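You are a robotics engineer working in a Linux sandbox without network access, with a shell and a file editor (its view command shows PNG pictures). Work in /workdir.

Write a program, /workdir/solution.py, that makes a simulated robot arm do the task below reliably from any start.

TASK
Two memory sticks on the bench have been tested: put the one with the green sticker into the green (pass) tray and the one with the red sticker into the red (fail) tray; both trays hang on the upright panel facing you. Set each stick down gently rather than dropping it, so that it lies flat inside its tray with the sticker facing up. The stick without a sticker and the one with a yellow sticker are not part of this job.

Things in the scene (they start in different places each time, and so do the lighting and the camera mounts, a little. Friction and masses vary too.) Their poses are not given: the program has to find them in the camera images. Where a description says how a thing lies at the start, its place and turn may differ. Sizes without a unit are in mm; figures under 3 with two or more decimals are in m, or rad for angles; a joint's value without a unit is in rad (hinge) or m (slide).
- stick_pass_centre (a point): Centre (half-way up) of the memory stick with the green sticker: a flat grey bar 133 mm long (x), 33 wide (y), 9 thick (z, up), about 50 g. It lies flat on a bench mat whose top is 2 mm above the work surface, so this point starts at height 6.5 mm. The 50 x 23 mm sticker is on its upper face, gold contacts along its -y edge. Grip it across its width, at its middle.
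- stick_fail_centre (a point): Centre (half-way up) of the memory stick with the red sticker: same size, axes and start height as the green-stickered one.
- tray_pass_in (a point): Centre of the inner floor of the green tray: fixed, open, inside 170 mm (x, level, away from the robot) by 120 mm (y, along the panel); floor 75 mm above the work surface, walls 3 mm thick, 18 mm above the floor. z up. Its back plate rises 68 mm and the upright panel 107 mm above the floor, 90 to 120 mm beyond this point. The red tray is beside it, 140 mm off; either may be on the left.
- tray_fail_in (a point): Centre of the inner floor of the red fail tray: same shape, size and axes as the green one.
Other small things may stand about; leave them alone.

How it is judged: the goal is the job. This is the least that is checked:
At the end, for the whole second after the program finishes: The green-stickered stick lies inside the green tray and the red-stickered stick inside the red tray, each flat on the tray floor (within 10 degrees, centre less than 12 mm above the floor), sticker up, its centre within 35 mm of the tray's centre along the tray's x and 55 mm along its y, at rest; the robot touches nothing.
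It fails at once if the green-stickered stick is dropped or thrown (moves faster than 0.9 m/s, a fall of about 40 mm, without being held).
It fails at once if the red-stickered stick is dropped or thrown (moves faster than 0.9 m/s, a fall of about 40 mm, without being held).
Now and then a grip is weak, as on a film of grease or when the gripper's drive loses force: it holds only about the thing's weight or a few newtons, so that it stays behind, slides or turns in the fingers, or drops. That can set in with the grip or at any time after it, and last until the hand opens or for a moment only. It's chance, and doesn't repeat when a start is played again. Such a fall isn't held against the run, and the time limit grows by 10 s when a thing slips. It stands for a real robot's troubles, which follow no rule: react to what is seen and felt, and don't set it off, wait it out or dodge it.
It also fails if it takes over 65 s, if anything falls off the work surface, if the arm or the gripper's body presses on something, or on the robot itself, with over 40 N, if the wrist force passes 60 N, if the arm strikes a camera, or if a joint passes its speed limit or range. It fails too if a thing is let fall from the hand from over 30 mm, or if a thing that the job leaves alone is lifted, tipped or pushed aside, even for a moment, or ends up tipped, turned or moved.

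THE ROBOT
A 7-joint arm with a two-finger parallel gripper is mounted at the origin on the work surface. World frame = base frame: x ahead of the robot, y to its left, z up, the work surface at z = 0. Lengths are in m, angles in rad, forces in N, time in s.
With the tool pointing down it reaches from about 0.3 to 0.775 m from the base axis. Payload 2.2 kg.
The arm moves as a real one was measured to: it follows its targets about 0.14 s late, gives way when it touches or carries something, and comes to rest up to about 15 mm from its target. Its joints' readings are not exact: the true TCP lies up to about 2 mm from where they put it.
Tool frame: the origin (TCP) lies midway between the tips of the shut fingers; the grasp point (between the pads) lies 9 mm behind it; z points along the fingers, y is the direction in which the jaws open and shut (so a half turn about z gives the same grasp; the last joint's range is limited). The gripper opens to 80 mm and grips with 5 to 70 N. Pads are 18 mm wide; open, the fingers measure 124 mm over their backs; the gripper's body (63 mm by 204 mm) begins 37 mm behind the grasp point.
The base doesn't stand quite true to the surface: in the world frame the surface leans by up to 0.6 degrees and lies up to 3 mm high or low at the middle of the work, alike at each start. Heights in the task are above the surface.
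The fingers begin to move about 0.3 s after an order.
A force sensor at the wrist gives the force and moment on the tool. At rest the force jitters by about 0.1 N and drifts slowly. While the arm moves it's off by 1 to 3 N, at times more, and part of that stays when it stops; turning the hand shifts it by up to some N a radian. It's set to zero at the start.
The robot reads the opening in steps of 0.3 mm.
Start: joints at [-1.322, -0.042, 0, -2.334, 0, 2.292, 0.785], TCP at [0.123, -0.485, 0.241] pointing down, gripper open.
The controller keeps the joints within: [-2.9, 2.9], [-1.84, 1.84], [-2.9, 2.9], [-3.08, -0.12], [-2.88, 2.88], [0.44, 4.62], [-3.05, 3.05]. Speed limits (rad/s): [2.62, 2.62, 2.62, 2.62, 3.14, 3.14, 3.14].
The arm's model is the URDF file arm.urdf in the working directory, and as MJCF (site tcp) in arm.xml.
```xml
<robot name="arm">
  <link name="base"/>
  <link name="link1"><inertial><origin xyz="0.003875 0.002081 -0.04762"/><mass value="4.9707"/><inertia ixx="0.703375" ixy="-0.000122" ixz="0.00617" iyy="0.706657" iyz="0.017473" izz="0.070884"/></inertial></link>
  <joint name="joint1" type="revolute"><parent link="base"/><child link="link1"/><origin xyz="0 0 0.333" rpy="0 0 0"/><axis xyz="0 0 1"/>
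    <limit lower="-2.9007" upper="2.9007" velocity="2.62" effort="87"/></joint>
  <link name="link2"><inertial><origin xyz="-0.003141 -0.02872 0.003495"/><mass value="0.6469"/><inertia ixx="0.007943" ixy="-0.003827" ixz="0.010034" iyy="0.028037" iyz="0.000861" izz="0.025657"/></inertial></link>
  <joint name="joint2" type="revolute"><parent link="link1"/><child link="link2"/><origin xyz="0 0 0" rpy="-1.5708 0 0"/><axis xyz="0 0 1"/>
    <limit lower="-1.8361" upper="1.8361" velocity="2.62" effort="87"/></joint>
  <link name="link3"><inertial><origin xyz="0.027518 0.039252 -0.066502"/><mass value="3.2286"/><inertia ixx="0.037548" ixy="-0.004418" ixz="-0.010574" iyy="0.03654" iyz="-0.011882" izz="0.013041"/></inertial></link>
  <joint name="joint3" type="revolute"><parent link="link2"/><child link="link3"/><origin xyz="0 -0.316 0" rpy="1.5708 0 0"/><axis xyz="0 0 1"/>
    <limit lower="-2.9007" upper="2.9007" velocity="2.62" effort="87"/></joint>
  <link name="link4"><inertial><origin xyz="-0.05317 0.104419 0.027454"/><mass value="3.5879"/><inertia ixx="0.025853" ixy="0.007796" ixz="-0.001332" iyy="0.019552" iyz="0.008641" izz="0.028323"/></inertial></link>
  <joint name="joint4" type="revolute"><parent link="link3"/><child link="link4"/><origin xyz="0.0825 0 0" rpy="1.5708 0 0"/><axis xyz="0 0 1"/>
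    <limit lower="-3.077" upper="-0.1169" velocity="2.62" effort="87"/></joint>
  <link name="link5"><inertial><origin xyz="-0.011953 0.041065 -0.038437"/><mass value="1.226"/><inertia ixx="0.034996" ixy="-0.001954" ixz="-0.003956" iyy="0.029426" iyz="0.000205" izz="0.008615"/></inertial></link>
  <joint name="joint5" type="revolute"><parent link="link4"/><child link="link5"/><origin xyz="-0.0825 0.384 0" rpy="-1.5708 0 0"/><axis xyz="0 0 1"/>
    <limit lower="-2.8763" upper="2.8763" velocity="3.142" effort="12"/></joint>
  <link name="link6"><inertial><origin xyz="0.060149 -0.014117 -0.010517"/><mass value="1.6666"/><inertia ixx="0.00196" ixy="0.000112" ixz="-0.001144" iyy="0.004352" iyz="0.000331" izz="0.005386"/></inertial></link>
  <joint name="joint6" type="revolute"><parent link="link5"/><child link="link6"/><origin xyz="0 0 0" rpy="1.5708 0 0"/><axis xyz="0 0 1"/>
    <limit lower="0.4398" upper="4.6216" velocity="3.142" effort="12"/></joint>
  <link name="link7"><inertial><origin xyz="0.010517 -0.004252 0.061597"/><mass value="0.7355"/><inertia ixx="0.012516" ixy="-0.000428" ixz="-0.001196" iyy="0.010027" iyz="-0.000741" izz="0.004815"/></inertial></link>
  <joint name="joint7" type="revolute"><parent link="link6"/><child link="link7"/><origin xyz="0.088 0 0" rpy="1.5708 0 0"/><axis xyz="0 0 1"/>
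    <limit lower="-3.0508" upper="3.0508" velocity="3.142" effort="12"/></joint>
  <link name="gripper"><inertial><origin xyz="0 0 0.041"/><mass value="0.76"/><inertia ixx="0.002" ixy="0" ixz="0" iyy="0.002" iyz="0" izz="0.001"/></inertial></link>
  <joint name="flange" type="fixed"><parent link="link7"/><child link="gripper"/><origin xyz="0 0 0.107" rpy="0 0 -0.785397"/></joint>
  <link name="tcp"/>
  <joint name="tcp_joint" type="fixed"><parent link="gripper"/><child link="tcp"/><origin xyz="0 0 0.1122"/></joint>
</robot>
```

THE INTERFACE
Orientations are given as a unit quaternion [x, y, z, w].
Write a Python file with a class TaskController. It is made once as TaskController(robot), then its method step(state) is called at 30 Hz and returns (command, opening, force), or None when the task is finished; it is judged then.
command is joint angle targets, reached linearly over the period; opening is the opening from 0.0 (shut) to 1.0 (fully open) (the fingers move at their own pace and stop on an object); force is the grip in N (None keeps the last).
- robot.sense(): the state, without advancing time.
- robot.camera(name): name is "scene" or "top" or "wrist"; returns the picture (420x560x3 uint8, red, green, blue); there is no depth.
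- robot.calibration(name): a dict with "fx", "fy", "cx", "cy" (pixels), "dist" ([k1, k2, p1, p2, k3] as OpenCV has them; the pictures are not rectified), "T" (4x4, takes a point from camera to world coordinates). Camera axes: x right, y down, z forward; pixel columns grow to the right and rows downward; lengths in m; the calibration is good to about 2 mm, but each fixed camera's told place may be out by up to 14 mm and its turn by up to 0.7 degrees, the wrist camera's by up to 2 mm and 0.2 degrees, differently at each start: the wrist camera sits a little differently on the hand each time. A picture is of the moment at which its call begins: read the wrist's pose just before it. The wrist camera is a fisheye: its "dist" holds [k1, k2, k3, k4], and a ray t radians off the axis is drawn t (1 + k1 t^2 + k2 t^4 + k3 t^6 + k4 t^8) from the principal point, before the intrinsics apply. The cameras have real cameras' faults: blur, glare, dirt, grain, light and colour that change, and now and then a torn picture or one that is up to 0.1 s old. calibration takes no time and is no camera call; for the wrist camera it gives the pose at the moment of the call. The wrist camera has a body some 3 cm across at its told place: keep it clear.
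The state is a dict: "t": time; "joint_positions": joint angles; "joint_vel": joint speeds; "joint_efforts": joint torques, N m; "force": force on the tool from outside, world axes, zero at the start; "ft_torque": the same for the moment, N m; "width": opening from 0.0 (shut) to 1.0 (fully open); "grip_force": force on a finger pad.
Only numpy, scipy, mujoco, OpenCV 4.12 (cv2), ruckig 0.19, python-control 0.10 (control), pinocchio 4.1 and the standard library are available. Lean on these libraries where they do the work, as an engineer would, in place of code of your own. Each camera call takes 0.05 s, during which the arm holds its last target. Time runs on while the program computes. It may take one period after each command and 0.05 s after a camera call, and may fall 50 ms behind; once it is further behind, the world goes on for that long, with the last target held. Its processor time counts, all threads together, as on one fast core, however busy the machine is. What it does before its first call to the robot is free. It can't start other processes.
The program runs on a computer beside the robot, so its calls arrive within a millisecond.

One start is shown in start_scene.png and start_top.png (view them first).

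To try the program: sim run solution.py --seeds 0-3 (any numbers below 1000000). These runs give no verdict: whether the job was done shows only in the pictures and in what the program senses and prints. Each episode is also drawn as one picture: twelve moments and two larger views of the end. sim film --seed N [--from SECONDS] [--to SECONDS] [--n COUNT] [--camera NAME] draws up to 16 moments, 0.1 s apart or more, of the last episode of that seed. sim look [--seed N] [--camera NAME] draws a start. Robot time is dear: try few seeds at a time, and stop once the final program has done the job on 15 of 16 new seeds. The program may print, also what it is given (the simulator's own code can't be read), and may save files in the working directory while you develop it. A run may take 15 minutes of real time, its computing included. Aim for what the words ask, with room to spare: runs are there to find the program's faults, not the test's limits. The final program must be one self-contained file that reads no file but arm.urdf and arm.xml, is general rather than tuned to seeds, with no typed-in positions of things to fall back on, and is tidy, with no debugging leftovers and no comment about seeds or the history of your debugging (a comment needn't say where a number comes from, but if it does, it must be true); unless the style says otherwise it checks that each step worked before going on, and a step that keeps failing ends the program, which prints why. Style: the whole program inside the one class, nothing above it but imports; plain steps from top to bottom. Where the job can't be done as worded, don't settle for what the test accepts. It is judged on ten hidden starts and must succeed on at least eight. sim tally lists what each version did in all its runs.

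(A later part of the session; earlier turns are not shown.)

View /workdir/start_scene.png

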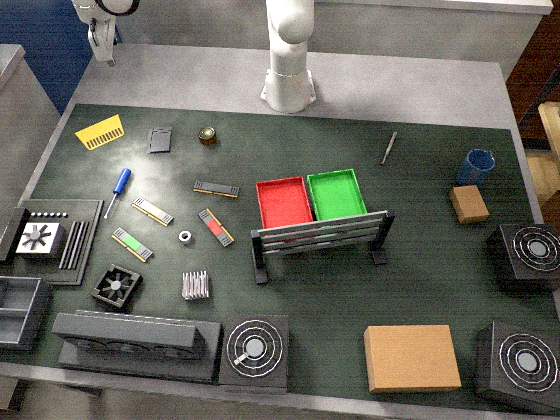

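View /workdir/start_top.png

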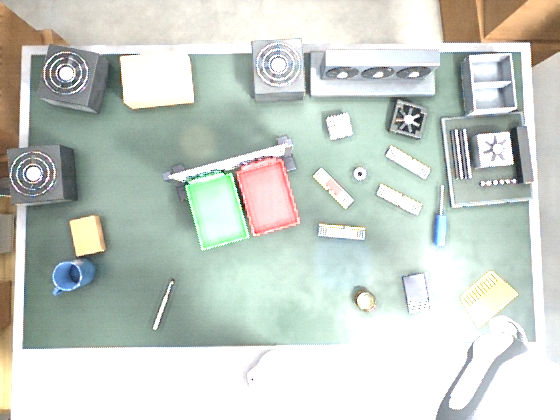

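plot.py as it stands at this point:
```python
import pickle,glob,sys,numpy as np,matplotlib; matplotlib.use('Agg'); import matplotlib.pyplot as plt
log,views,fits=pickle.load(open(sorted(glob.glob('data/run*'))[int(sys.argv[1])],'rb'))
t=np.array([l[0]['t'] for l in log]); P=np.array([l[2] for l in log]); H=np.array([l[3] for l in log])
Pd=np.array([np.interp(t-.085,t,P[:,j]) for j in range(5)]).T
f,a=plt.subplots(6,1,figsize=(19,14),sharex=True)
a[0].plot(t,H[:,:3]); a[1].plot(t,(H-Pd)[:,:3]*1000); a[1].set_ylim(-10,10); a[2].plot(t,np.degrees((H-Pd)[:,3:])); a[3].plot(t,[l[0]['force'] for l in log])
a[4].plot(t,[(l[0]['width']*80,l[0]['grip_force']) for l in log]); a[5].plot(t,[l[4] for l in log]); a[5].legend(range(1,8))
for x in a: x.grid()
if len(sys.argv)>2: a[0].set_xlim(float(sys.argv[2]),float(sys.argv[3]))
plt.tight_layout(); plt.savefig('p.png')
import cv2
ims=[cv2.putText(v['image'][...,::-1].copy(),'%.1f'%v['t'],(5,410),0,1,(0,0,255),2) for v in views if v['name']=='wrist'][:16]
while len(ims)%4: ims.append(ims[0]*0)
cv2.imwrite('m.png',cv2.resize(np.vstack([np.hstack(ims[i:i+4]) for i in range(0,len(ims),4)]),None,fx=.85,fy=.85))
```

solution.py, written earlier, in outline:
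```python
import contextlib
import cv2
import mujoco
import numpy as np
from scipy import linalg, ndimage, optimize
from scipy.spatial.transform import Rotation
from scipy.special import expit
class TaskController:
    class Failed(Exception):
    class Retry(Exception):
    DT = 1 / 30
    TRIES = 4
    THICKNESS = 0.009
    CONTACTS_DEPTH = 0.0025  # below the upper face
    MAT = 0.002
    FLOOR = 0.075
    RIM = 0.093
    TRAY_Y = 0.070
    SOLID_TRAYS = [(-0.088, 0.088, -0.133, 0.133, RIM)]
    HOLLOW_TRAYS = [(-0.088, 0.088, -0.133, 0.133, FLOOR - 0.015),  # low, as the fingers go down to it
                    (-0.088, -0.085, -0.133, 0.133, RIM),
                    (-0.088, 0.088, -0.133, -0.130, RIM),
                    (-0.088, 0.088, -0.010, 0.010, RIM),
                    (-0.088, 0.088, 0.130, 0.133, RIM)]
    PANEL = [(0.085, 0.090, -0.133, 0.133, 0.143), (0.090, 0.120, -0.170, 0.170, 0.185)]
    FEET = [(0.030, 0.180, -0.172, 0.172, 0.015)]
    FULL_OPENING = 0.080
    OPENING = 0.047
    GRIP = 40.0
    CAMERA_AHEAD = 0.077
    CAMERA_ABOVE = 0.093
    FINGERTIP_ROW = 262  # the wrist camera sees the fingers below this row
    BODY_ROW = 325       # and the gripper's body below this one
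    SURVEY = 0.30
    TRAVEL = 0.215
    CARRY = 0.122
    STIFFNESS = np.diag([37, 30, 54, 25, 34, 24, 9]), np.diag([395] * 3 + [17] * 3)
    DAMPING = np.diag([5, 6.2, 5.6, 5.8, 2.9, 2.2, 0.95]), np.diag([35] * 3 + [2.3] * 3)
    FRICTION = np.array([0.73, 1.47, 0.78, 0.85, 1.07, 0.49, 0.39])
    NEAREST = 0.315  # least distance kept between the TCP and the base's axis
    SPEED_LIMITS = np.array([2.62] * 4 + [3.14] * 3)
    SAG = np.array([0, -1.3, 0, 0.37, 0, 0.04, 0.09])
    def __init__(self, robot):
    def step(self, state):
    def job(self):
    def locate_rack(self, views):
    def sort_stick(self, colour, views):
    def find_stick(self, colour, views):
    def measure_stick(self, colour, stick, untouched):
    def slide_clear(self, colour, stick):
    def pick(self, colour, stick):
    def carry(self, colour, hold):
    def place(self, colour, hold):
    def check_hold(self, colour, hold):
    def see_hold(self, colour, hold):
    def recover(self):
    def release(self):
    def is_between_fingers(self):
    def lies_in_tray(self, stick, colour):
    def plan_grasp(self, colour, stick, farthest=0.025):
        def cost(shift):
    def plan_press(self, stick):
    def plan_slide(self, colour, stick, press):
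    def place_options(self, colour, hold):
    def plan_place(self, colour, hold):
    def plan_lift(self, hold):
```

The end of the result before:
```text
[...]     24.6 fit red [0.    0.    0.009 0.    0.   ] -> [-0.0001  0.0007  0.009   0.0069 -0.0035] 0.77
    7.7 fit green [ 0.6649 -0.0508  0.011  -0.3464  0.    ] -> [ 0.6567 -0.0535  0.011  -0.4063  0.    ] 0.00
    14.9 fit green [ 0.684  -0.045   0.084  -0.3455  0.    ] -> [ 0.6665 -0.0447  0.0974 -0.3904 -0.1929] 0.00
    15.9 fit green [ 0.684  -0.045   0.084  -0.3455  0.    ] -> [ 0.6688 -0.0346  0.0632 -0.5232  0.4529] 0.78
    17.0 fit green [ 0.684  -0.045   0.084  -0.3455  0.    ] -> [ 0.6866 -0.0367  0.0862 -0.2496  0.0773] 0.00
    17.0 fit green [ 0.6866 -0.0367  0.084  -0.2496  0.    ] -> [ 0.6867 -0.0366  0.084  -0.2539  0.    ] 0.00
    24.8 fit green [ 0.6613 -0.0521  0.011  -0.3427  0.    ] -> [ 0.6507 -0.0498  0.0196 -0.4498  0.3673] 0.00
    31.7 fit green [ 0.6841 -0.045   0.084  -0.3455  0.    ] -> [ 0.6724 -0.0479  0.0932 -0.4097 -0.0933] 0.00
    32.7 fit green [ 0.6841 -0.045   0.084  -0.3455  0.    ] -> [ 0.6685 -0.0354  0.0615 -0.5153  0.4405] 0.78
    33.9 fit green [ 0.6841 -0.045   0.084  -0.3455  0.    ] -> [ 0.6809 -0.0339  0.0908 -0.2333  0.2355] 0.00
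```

```bash
cd /workdir; sed -n '/^seed 207: ran/,$p' out.txt | head -40; sed -n '/^seed 205: ran/,/^seed 206: ran/p' out.txt | sed -n '3p;16,22p'; cat > which.py <<'E'
import pickle,glob
for i,f in enumerate(sorted(glob.glob('data/run*'))[-8:]): print(i-8,pickle.load(open(f,'rb'))[0][-1][0]['t'])
E
python3 which.py; python3 plot.py -1
```

```text
seed 207: ran (41.13 s, 2.35 s of it while the program computed)
  peaks (forces smoothed over 0.04 s; joint_speed as a share of its limit): {'wrist_N': 2.89, 'joint_speed': 0.88}
  printed:
    3.7 rack [0.443  0.165  0.     0.2793 0.    ] (array([0.4454, 0.1732, 0.    , 0.3378, 0.    ]), np.float64(1.0)) {'green': -0.07, 'red': 0.07}
    3.7 search green wrist [ 0.6649 -0.0508  0.011  -0.3464  0.    ]
    7.7 fit green [ 0.6649 -0.0508  0.011  -0.3464  0.    ] -> [ 0.6567 -0.0535  0.011  -0.4063  0.    ] 0.00
    8.7 fit green [ 0.6649 -0.0508  0.011  -0.3464  0.    ] -> [ 0.6615 -0.0514  0.011  -0.3465  0.    ] 0.82
    hold [ 0.     -0.      0.009  -3.1416 -0.    ] things near 0
    12.0 contact False low -0.0060 at [ 0.6624 -0.0513  0.0089  2.7944  0.0034] err [0. 0. 0. 0. 0.]
    The green stick, at 12.0 s: the fingers came down on something.
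    12.5 fingers 47.1 0.0 F [-2.208   0.0599 -0.024 ]
    13.6 search green wrist None
    13.6 search green scene [ 0.684  -0.045   0.084  -0.3455  0.    ]
    14.9 fit green [ 0.684  -0.045   0.084  -0.3455  0.    ] -> [ 0.6665 -0.0447  0.0974 -0.3904 -0.1929] 0.00
    15.9 fit green [ 0.684  -0.045   0.084  -0.3455  0.    ] -> [ 0.6688 -0.0346  0.0632 -0.5232  0.4529] 0.78
    17.0 fit green [ 0.684  -0.045   0.084  -0.3455  0.    ] -> [ 0.6866 -0.0367  0.0862 -0.2496  0.0773] 0.00
    17.0 fit green [ 0.6866 -0.0367  0.084  -0.2496  0.    ] -> [ 0.6867 -0.0366  0.084  -0.2539  0.    ] 0.00
    hold [-0.     -0.      0.009  -3.1416  0.    ] things near 0
    20.4 contact False low 0.0521 at [ 0.6651 -0.0323  0.0521  2.6178 -0.4535] err [0. 0. 0. 0. 0.]
    21.3 fingers 0.3 0.0 F [-0.9399 -0.7689 -0.1846]
    The green stick, at 21.3 s: the grip didn't take.
    22.3 fingers 46.8 0.0 F [-1.1915 -0.6954 -0.2801]
    23.3 search green wrist [ 0.6613 -0.0521  0.011  -0.3427  0.    ]
    24.8 fit green [ 0.6613 -0.0521  0.011  -0.3427  0.    ] -> [ 0.6507 -0.0498  0.0196 -0.4498  0.3673] 0.00
    25.7 fit green [ 0.6613 -0.0521  0.011  -0.3427  0.    ] -> [ 0.6611 -0.0513  0.0103 -0.3308 -0.0343] 0.83
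    25.7 fit green [ 0.6611 -0.0513  0.011  -0.3308  0.    ] -> [ 0.6615 -0.0511  0.011  -0.3428  0.    ] 0.83
    hold [-0.     -0.      0.009  -3.1416 -0.    ] things near 0
    29.0 contact False low -0.0060 at [ 0.6624 -0.0513  0.0087  2.7984  0.0032] err [0. 0. 0. 0. 0.]
    The green stick, at 29.0 s: the fingers came down on something.
    29.5 fingers 47.1 0.0 F [-2.126  -0.2379 -0.0853]
    30.6 search green wrist None
    30.6 search green scene [ 0.6841 -0.045   0.084  -0.3455  0.    ]
    31.7 fit green [ 0.6841 -0.045   0.084  -0.3455  0.    ] -> [ 0.6724 -0.0479  0.0932 -0.4097 -0.0933] 0.00
    32.7 fit green [ 0.6841 -0.045   0.084  -0.3455  0.    ] -> [ 0.6685 -0.0354  0.0615 -0.5153  0.4405] 0.78
    33.9 fit green [ 0.6841 -0.045   0.084  -0.3455  0.    ] -> [ 0.6809 -0.0339  0.0908 -0.2333  0.2355] 0.00
    hold [-0.      0.      0.009  -3.1416  0.    ] things near 0
    37.1 contact False low 0.0503 at [ 0.6649 -0.0331  0.0504  2.6256 -0.4412] err [0. 0. 0. 0. 0.]
    38.0 fingers 0.3 0.0 F [-0.9242 -1.0494 -0.1265]
    The green stick, at 38.0 s: the grip didn't take.
    39.0 fingers 46.8 0.0 F [-1.1836 -0.941  -0.1553]
  printed:
    16.2 search red wrist [ 0.5017 -0.0155  0.011   0.057   0.    ]
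    18.0 fit red [ 0.5017 -0.0155  0.011   0.057   0.    ] -> [ 0.4978 -0.0183  0.011   0.0574  0.    ] 0.92
    press [ 0.4978 -0.0183  0.011  -1.3287  0.    ] stick [ 0.4978 -0.0183  0.011   0.0574  0.    ]
    The red stick, at 18.0 s: there is no room to slide it clear of the trays.
    18.7 fingers 47.1 0.0 F [-1.2552 -0.2324  0.0271]
    18.9 search red wrist [ 0.4979 -0.0183  0.011   0.0565  0.    ]
    19.7 fit red [ 0.4979 -0.0183  0.011   0.0565  0.    ] -> [ 0.4979 -0.0184  0.0097  0.0623 -0.0398] 0.92
-8 28.6833
-7 29.1583
-6 27.825
-5 30.3667
-4 28.425
-3 23.675
-2 39.8
-1 40.525
```

```bash
cd /workdir; python3 plot.py -2 5 22; cp m.png m2.png; python3 - <<'E'
import pickle,glob,cv2,numpy as np
from solution import TaskController as TC
log,v,fits=pickle.load(open(sorted(glob.glob('data/run*'))[-3],'rb')); c=TC(None)
rk=c.search_rack(dict(v[3],image=v[3]['image'].astype('f4'))); c.tray_y=rk[2]; c.rack=c.fit_rack(dict(v[3],image=v[3]['image'].astype('f4')),rk[1])[0]
vv,p,(r,s)=fits[-1]; vv=dict(vv,image=vv['image'].astype('f4')); th=c.spot_things(vv,r); im=vv['image'].astype('u1'); im2=im.copy()
for u,w in zip(*c.project(vv,th)): im2[int(w),int(u)]=(255,0,255)
print(c.rack,c.relative(c.rack,r))
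cv2.imwrite('h.png',cv2.resize(np.hstack([im,im2])[...,::-1],None,fx=1.6,fy=1.6))
log,v,fits=pickle.load(open(sorted(glob.glob('data/run*'))[-2],'rb'))
np.set_printoptions(precision=3,suppress=True,linewidth=200)
for l in log:
    if 9.8<l[0]['t']<12.1: print(round(l[0]['t'],2),l[2][:3],l[3][:3],l[0]['force'],l[0]['joint_efforts'],l[1][0]-l[0]['joint_positions'])
E
```

View /workdir/m2.png

View /workdir/h.png

```bash
cd /workdir; sim film --seed 207 --from 10 --to 12.2 --n 4 --camera scene; sim film --seed 207 --from 11.5 --to 12 --n 2 --camera top
```

```text
[0.49529064 0.17667633 0.         0.24231144 0.        ] [-0.04431439 -0.18987702  0.011      -0.18499615 -0.        ]
9.83 [ 0.662 -0.051  0.078] [ 0.661 -0.051  0.097] [-2.487 -0.02   1.424] [ -0.567 -40.796   0.14   19.739   0.462   2.655  -0.253] [-0.003  0.089 -0.     0.043  0.002  0.056 -0.012]
9.87 [ 0.662 -0.051  0.071] [ 0.661 -0.051  0.091] [-1.376  0.548 -0.069] [ -0.605 -43.061   0.095  20.585   0.476   2.666  -0.343] [-0.003  0.1   -0.     0.051  0.002  0.058 -0.013]
9.9 [ 0.662 -0.051  0.063] [ 0.661 -0.051  0.084] [-1.951  0.401 -0.302] [ -0.629 -44.405   0.147  21.066   0.509   2.778  -0.29 ] [-0.003  0.106 -0.     0.057  0.002  0.058 -0.013]
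9.93 [ 0.662 -0.051  0.056] [ 0.661 -0.051  0.077] [-1.979  0.984  0.497] [ -0.615 -43.94    0.092  20.695   0.412   2.766  -0.332] [-0.003  0.103 -0.     0.06   0.002  0.055 -0.013]
9.97 [ 0.662 -0.051  0.049] [ 0.661 -0.051  0.069] [-3.068  0.94  -0.01 ] [ -0.631 -44.386   0.159  20.643   0.408   2.77   -0.31 ] [-0.003  0.096  0.     0.059  0.002  0.05  -0.013]
10.0 [ 0.662 -0.051  0.042] [ 0.661 -0.051  0.062] [-1.69  -1.268 -1.437] [ -0.685 -45.651   0.103  20.854   0.463   2.776  -0.339] [-0.003  0.091  0.     0.058  0.002  0.046 -0.014]
10.03 [ 0.662 -0.051  0.035] [ 0.661 -0.051  0.054] [-1.61  -0.415 -1.45 ] [ -0.627 -46.968   0.137  21.093   0.401   2.837  -0.354] [-0.003  0.092  0.     0.061  0.002  0.044 -0.014]
10.07 [ 0.662 -0.051  0.029] [ 0.661 -0.051  0.047] [-2.312 -0.066 -1.302] [ -0.704 -47.557   0.201  21.063   0.38    2.862  -0.408] [-0.004  0.083  0.     0.058  0.002  0.039 -0.014]
10.1 [ 0.662 -0.051  0.023] [ 0.661 -0.051  0.04 ] [-1.778  0.015  0.674] [ -0.67  -47.39    0.227  20.809   0.416   2.83   -0.383] [-0.004  0.057  0.     0.044  0.003  0.027 -0.014]
10.13 [ 0.662 -0.051  0.019] [ 0.661 -0.051  0.033] [-2.714  0.555 -1.024] [ -0.67  -48.816   0.232  20.889   0.434   2.871  -0.373] [-0.004  0.028  0.001  0.028  0.003  0.015 -0.015]
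10.17 [ 0.662 -0.051  0.017] [ 0.661 -0.051  0.027] [-3.128  0.163 -1.659] [ -0.687 -51.542   0.234  21.536   0.401   2.898  -0.361] [-0.004  0.004  0.001  0.013  0.003  0.005 -0.015]
10.2 [ 0.662 -0.051  0.016] [ 0.661 -0.051  0.022] [-3.316  0.582 -2.419] [ -0.693 -53.309   0.246  22.074   0.427   2.949  -0.336] [-0.004 -0.011  0.001  0.004  0.003 -0.001 -0.015]
10.23 [ 0.662 -0.051  0.016] [ 0.661 -0.051  0.019] [-2.497  0.166 -2.346] [ -0.713 -53.908   0.246  22.034   0.436   3.101  -0.348] [-0.004 -0.009  0.001  0.002  0.002  0.    -0.015]
10.27 [ 0.662 -0.051  0.016] [ 0.661 -0.051  0.017] [-1.982  0.022 -2.171] [ -0.701 -52.829   0.285  21.691   0.459   2.976  -0.381] [-0.004 -0.004  0.     0.002  0.002  0.001 -0.015]
10.3 [ 0.662 -0.051  0.016] [ 0.661 -0.051  0.016] [-2.495 -0.132 -0.858] [ -0.77  -50.137   0.184  20.536   0.444   2.866  -0.41 ] [-0.004 -0.005  0.     0.001  0.002 -0.001 -0.015]
10.33 [ 0.662 -0.051  0.016] [ 0.661 -0.051  0.016] [-2.27  -0.16  -0.143] [ -0.799 -48.135   0.157  19.383   0.394   2.58   -0.39 ] [-0.004 -0.005  0.     0.001  0.002 -0.001 -0.016]
10.37 [ 0.662 -0.051  0.016] [ 0.661 -0.051  0.016] [-1.797 -0.26   0.224] [ -0.813 -47.98    0.121  19.242   0.375   2.47   -0.402] [-0.004 -0.005  0.     0.001  0.002 -0.001 -0.016]
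10.4 [ 0.662 -0.051  0.016] [ 0.661 -0.051  0.016] [-2.141 -0.24  -0.134] [ -0.868 -48.028   0.129  19.323   0.378   2.57   -0.376] [-0.005 -0.005  0.     0.001  0.002 -0.    -0.016]
10.43 [ 0.662 -0.051  0.015] [ 0.661 -0.051  0.016] [-1.922 -0.283  0.317] [ -0.839 -48.069   0.1    19.234   0.362   2.554  -0.352] [-0.005  0.029  0.     0.024  0.001  0.014 -0.016]
10.47 [ 0.662 -0.051  0.015] [ 0.661 -0.051  0.016] [-2.499 -0.316 -0.172] [ -0.8   -47.062   0.127  19.091   0.359   2.529  -0.354] [-0.005  0.016  0.     0.018  0.002  0.01  -0.016]
10.5 [ 0.662 -0.051  0.014] [ 0.661 -0.051  0.016] [-1.89  -0.589  0.38 ] [ -0.849 -44.781   0.141  18.744   0.341   2.65   -0.376] [-0.005  0.017  0.     0.019  0.002  0.011 -0.017]
10.53 [ 0.662 -0.051  0.014] [ 0.661 -0.051  0.015] [-2.637 -0.541 -0.263] [ -0.851 -46.832   0.098  19.752   0.381   2.864  -0.378] [-0.005  0.019  0.     0.021  0.002  0.011 -0.016]
10.57 [ 0.662 -0.051  0.013] [ 0.661 -0.051  0.015] [-2.487 -0.473  0.257] [ -0.865 -46.645   0.119  19.702   0.386   2.822  -0.387] [-0.005  0.021  0.     0.023  0.002  0.011 -0.016]
10.6 [ 0.662 -0.051  0.012] [ 0.661 -0.051  0.015] [-2.427 -0.434  0.249] [ -0.794 -46.533   0.188  19.682   0.379   2.843  -0.361] [-0.004  0.022  0.     0.025  0.002  0.01  -0.016]
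10.63 [ 0.662 -0.051  0.012] [ 0.661 -0.051  0.014] [-2.617 -0.748  0.263] [ -0.855 -46.5     0.151  19.762   0.4     2.76   -0.388] [-0.004  0.024  0.     0.026  0.002  0.009 -0.016]
10.67 [ 0.662 -0.051  0.011] [ 0.661 -0.051  0.014] [-3.075 -1.007 -0.108] [ -0.751 -46.488   0.102  19.75    0.398   2.819  -0.389] [-0.004  0.025  0.     0.027  0.002  0.009 -0.016]
10.7 [ 0.662 -0.051  0.011] [ 0.661 -0.051  0.013] [-2.614 -0.744 -0.181] [ -0.781 -46.446   0.121  19.677   0.379   2.743  -0.357] [-0.004  0.025  0.     0.028  0.002  0.009 -0.016]
10.73 [ 0.662 -0.051  0.01 ] [ 0.661 -0.051  0.012] [-2.42   0.136 -0.088] [ -0.765 -46.511   0.129  19.639   0.265   2.806  -0.375] [-0.004  0.025  0.     0.028  0.002  0.009 -0.016]
10.77 [ 0.662 -0.051  0.009] [ 0.661 -0.051  0.012] [-2.388 -0.212 -0.317] [ -0.823 -46.519   0.164  19.666   0.332   2.821  -0.375] [-0.004  0.025  0.     0.027  0.002  0.01  -0.016]
10.8 [ 0.662 -0.051  0.009] [ 0.661 -0.051  0.011] [-2.369  0.152 -0.788] [ -0.799 -46.654   0.122  19.638   0.404   2.822  -0.399] [-0.004  0.024  0.     0.027  0.002  0.01  -0.016]
10.83 [ 0.662 -0.051  0.008] [ 0.661 -0.051  0.01 ] [-2.022  0.031 -0.079] [ -0.832 -46.762   0.116  19.662   0.351   2.841  -0.404] [-0.004  0.023  0.     0.026  0.002  0.01  -0.016]
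10.87 [ 0.662 -0.051  0.008] [ 0.661 -0.051  0.009] [-2.125 -0.24  -0.108] [ -0.825 -46.807   0.121  19.605   0.358   2.792  -0.354] [-0.004  0.022  0.     0.025  0.001  0.01  -0.016]
10.9 [ 0.662 -0.051  0.007] [ 0.661 -0.051  0.009] [-2.46   0.026 -3.169] [ -0.805 -46.712   0.208  19.546   0.37    2.864  -0.362] [-0.004  0.022  0.     0.024  0.001  0.01  -0.016]
10.93 [ 0.662 -0.051  0.006] [ 0.662 -0.051  0.009] [-2.009 -0.403 -0.012] [ -0.823 -45.529   0.133  18.85    0.372   2.584  -0.397] [-0.004  0.024  0.     0.024  0.001  0.012 -0.016]
10.97 [ 0.662 -0.051  0.006] [ 0.662 -0.051  0.009] [-1.633 -0.492  0.307] [ -0.777 -45.553   0.172  18.946   0.362   2.658  -0.337] [-0.004  0.027  0.     0.024  0.001  0.014 -0.016]
11.0 [ 0.662 -0.051  0.005] [ 0.662 -0.051  0.009] [-1.986 -0.408 -0.222] [ -0.779 -45.223   0.132  18.883   0.387   2.756  -0.423] [-0.004  0.03   0.     0.025  0.001  0.016 -0.016]
11.03 [ 0.662 -0.051  0.005] [ 0.662 -0.051  0.009] [-1.957 -0.163  0.013] [ -0.746 -44.64    0.117  18.651   0.349   2.721  -0.395] [-0.004  0.033  0.     0.027  0.001  0.018 -0.016]
11.07 [ 0.662 -0.051  0.004] [ 0.662 -0.051  0.009] [-2.076 -0.337 -0.05 ] [ -0.798 -44.176   0.183  18.533   0.335   2.753  -0.425] [-0.004  0.036  0.     0.028  0.001  0.02  -0.016]
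11.1 [ 0.662 -0.051  0.003] [ 0.662 -0.051  0.009] [-2.02  -0.115 -0.087] [ -0.783 -43.752   0.139  18.359   0.336   2.681  -0.427] [-0.004  0.039  0.     0.03   0.001  0.022 -0.016]
11.13 [ 0.662 -0.051  0.003] [ 0.662 -0.051  0.009] [-1.979 -0.281 -0.084] [ -0.812 -43.375   0.175  18.22    0.322   2.742  -0.385] [-0.004  0.043  0.     0.032  0.001  0.024 -0.016]
11.17 [ 0.662 -0.051  0.002] [ 0.662 -0.051  0.009] [-1.986 -0.337 -0.028] [ -0.785 -42.924   0.088  18.084   0.346   2.772  -0.373] [-0.004  0.046  0.     0.033  0.001  0.025 -0.016]
11.2 [ 0.662 -0.051  0.002] [ 0.662 -0.051  0.009] [-2.09  -0.284  0.001] [ -0.799 -42.531   0.142  17.98    0.375   2.744  -0.385] [-0.004  0.049  0.     0.035  0.001  0.027 -0.016]
11.23 [ 0.662 -0.051  0.001] [ 0.662 -0.051  0.009] [-2.073 -0.312 -0.013] [ -0.874 -42.134   0.211  17.88    0.356   2.823  -0.379] [-0.004  0.052  0.     0.036  0.001  0.029 -0.016]
11.27 [ 0.662 -0.051  0.   ] [ 0.662 -0.051  0.009] [-2.197 -0.194  0.117] [ -0.831 -41.717   0.181  17.726   0.345   2.796  -0.431] [-0.004  0.055  0.     0.038  0.001  0.031 -0.016]
11.3 [ 0.662 -0.051 -0.   ] [ 0.662 -0.051  0.009] [-2.185 -0.172 -0.117] [ -0.81  -41.29    0.142  17.625   0.375   2.821  -0.365] [-0.005  0.058  0.     0.04   0.001  0.032 -0.016]
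11.33 [ 0.662 -0.051 -0.001] [ 0.662 -0.051  0.009] [-2.07  -0.129  0.044] [ -0.836 -40.849   0.165  17.506   0.344   2.86   -0.417] [-0.005  0.061  0.     0.041  0.001  0.034 -0.016]
11.37 [ 0.662 -0.051 -0.001] [ 0.662 -0.051  0.009] [-2.093 -0.207  0.18 ] [ -0.803 -40.428   0.123  17.346   0.314   2.766  -0.387] [-0.005  0.064  0.001  0.043  0.001  0.035 -0.016]
11.4 [ 0.662 -0.051 -0.002] [ 0.662 -0.051  0.009] [-2.097  0.043  0.082] [ -0.882 -40.073   0.111  17.15    0.379   2.759  -0.366] [-0.005  0.067  0.001  0.044  0.001  0.037 -0.016]
11.43 [ 0.662 -0.051 -0.003] [ 0.662 -0.051  0.009] [-2.254  0.009  0.228] [ -0.832 -39.653   0.138  17.062   0.331   2.809  -0.351] [-0.005  0.07   0.001  0.046  0.001  0.038 -0.016]
11.47 [ 0.662 -0.051 -0.003] [ 0.662 -0.051  0.009] [-2.179  0.071  0.155] [ -0.841 -39.204   0.159  16.991   0.352   2.82   -0.385] [-0.005  0.073  0.001  0.047  0.001  0.04  -0.016]
11.5 [ 0.662 -0.051 -0.004] [ 0.662 -0.051  0.009] [-2.308 -0.111  0.294] [ -0.86  -38.796   0.145  16.802   0.313   2.748  -0.401] [-0.005  0.076  0.001  0.049  0.001  0.041 -0.016]
11.53 [ 0.662 -0.051 -0.004] [ 0.662 -0.051  0.009] [-2.152 -0.025  0.072] [ -0.858 -38.332   0.13   16.643   0.292   2.787  -0.396] [-0.005  0.079  0.001  0.05   0.001  0.043 -0.016]
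11.57 [ 0.662 -0.051 -0.005] [ 0.662 -0.051  0.009] [-2.326 -0.106  0.224] [ -0.887 -37.978   0.148  16.539   0.348   2.818  -0.393] [-0.005  0.082  0.001  0.052  0.001  0.044 -0.016]
11.6 [ 0.662 -0.051 -0.006] [ 0.662 -0.051  0.009] [-2.27  -0.072  0.361] [ -0.884 -37.516   0.15   16.377   0.406   2.772  -0.407] [-0.005  0.085  0.001  0.054  0.001  0.046 -0.016]
11.63 [ 0.662 -0.051 -0.006] [ 0.662 -0.051  0.009] [-2.253 -0.097  0.289] [ -0.869 -37.117   0.149  16.244   0.346   2.775  -0.385] [-0.005  0.08   0.001  0.05   0.001  0.045 -0.016]
11.67 [ 0.662 -0.051 -0.006] [ 0.662 -0.051  0.009] [-2.453 -0.065  0.021] [ -0.879 -36.95    0.123  16.171   0.35    2.779  -0.359] [-0.005  0.072  0.001  0.045  0.001  0.042 -0.016]
11.7 [ 0.662 -0.051 -0.006] [ 0.662 -0.051  0.009] [-2.32  -0.116 -0.024] [ -0.886 -37.586   0.191  16.365   0.338   2.802  -0.376] [-0.005  0.086  0.001  0.053  0.001  0.048 -0.016]
11.73 [ 0.662 -0.051 -0.006] [ 0.662 -0.051  0.009] [-2.447 -0.095 -0.038] [ -0.887 -37.795   0.128  16.365   0.332   2.788  -0.383] [-0.005  0.087  0.001  0.054  0.001  0.048 -0.016]
11.77 [ 0.662 -0.051 -0.006] [ 0.662 -0.051  0.009] [-2.213 -0.107 -0.217] [ -0.859 -36.402   0.098  15.948   0.356   2.784  -0.391] [-0.005  0.087  0.001  0.054  0.001  0.047 -0.016]
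11.8 [ 0.662 -0.051 -0.006] [ 0.662 -0.051  0.009] [-2.294 -0.238 -0.109] [ -0.907 -36.387   0.085  15.922   0.314   2.809  -0.368] [-0.005  0.088  0.001  0.055  0.001  0.047 -0.016]
11.83 [ 0.662 -0.051 -0.006] [ 0.662 -0.051  0.009] [-2.394 -0.121  0.001] [ -0.9   -36.394   0.151  15.959   0.371   2.799  -0.382] [-0.005  0.088  0.001  0.055  0.001  0.047 -0.016]
11.87 [ 0.662 -0.051 -0.006] [ 0.662 -0.051  0.009] [-2.345 -0.057 -0.094] [ -0.906 -36.366   0.118  15.953   0.369   2.755  -0.34 ] [-0.005  0.088  0.001  0.056  0.001  0.047 -0.016]
11.9 [ 0.662 -0.051 -0.006] [ 0.662 -0.051  0.009] [-2.302 -0.091 -0.004] [ -0.906 -36.357   0.086  15.961   0.314   2.76   -0.39 ] [-0.005  0.089  0.001  0.057  0.001  0.046 -0.016]
11.93 [ 0.662 -0.051 -0.006] [ 0.662 -0.051  0.009] [-2.385 -0.144 -0.08 ] [ -0.947 -36.348   0.123  15.989   0.307   2.813  -0.364] [-0.005  0.089  0.001  0.057  0.001  0.046 -0.016]
11.97 [ 0.662 -0.051 -0.006] [ 0.662 -0.051  0.009] [-2.327 -0.076 -0.114] [ -0.925 -36.32    0.161  16.018   0.313   2.753  -0.381] [-0.005  0.089  0.001  0.058  0.001  0.046 -0.016]
12.0 [ 0.662 -0.051  0.009] [ 0.662 -0.051  0.009] [-2.303 -0.036 -0.013] [ -0.924 -36.263   0.125  16.07    0.352   2.796  -0.348] [-0.     0.007 -0.003  0.011 -0.001  0.007 -0.007]
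12.03 [ 0.662 -0.051  0.009] [ 0.662 -0.051  0.009] [-2.816 -0.127 -0.265] [ -0.865 -38.906   0.06   16.793   0.305   2.681  -0.331] [-0.002  0.006 -0.002  0.011 -0.001  0.007 -0.008]
12.07 [ 0.662 -0.051  0.009] [ 0.663 -0.051  0.009] [-2.419 -0.15   0.154] [ -0.587 -47.04    0.051  19.081   0.27    2.662  -0.272] [-0.002  0.007 -0.002  0.01  -0.     0.007 -0.009]
```

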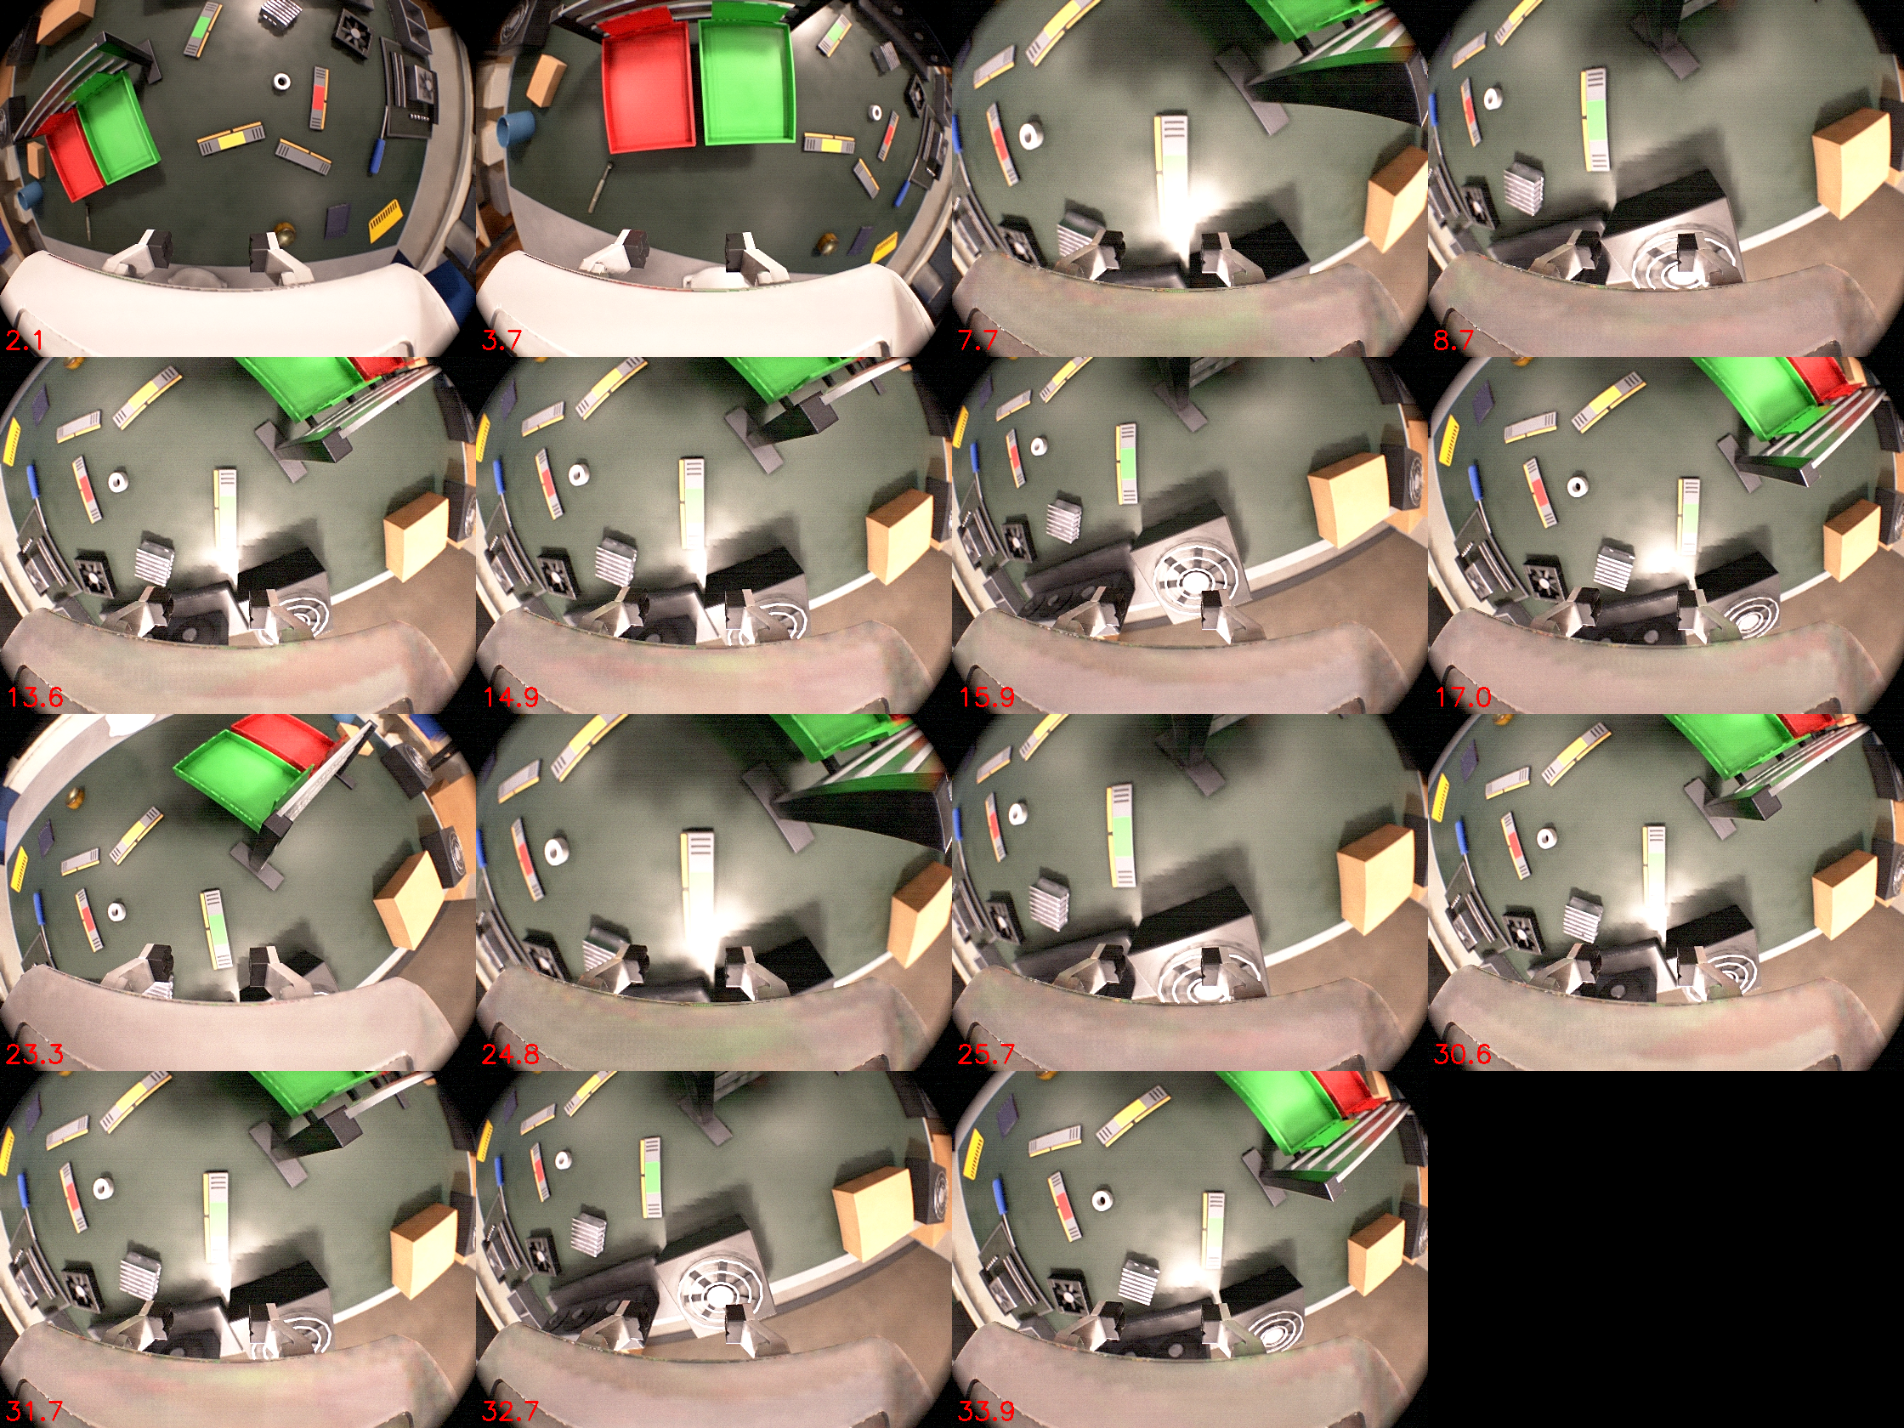

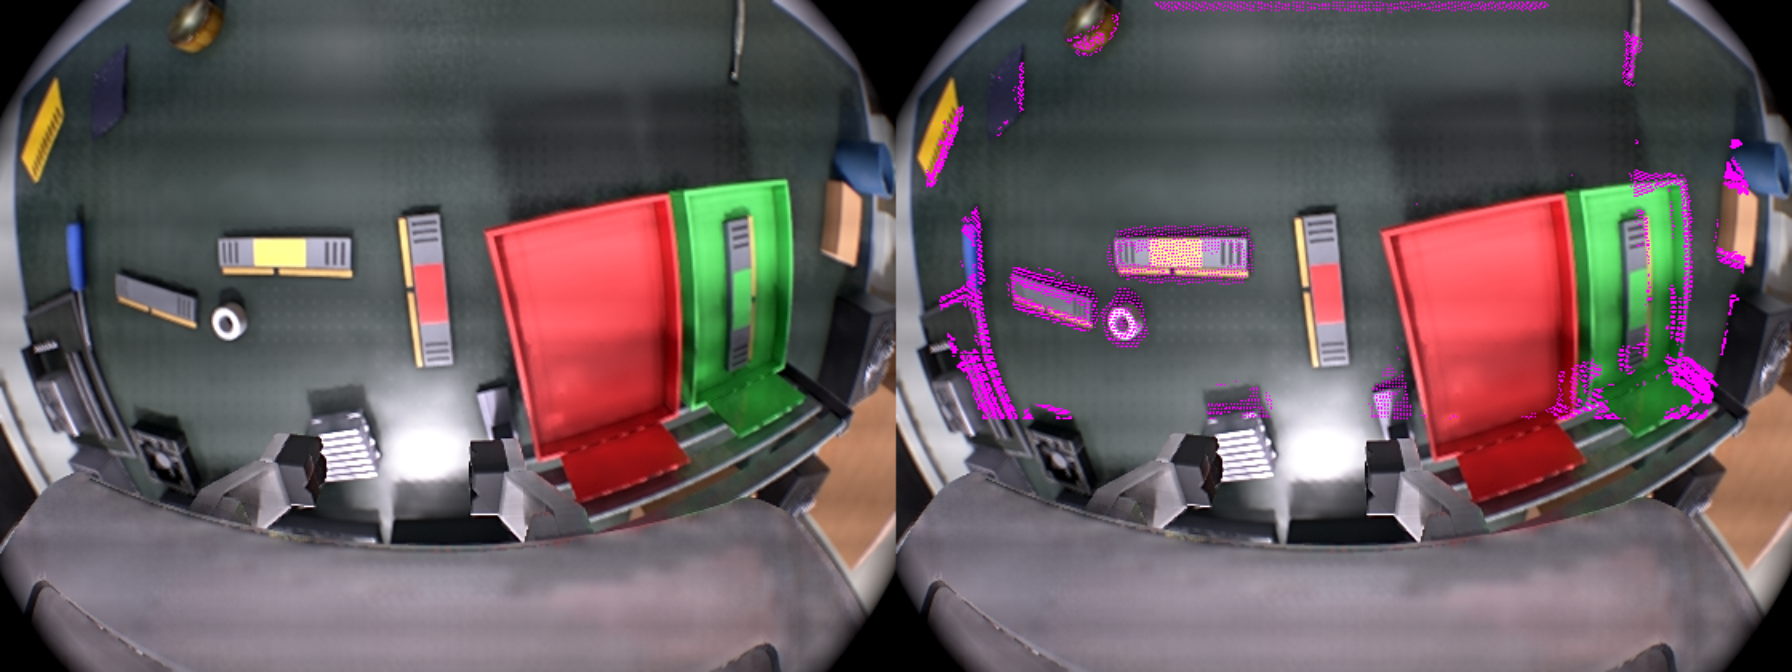

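```text
picture: /workdir/pics/part_0_207.png
picture: /workdir/pics/part_1_207.png
```

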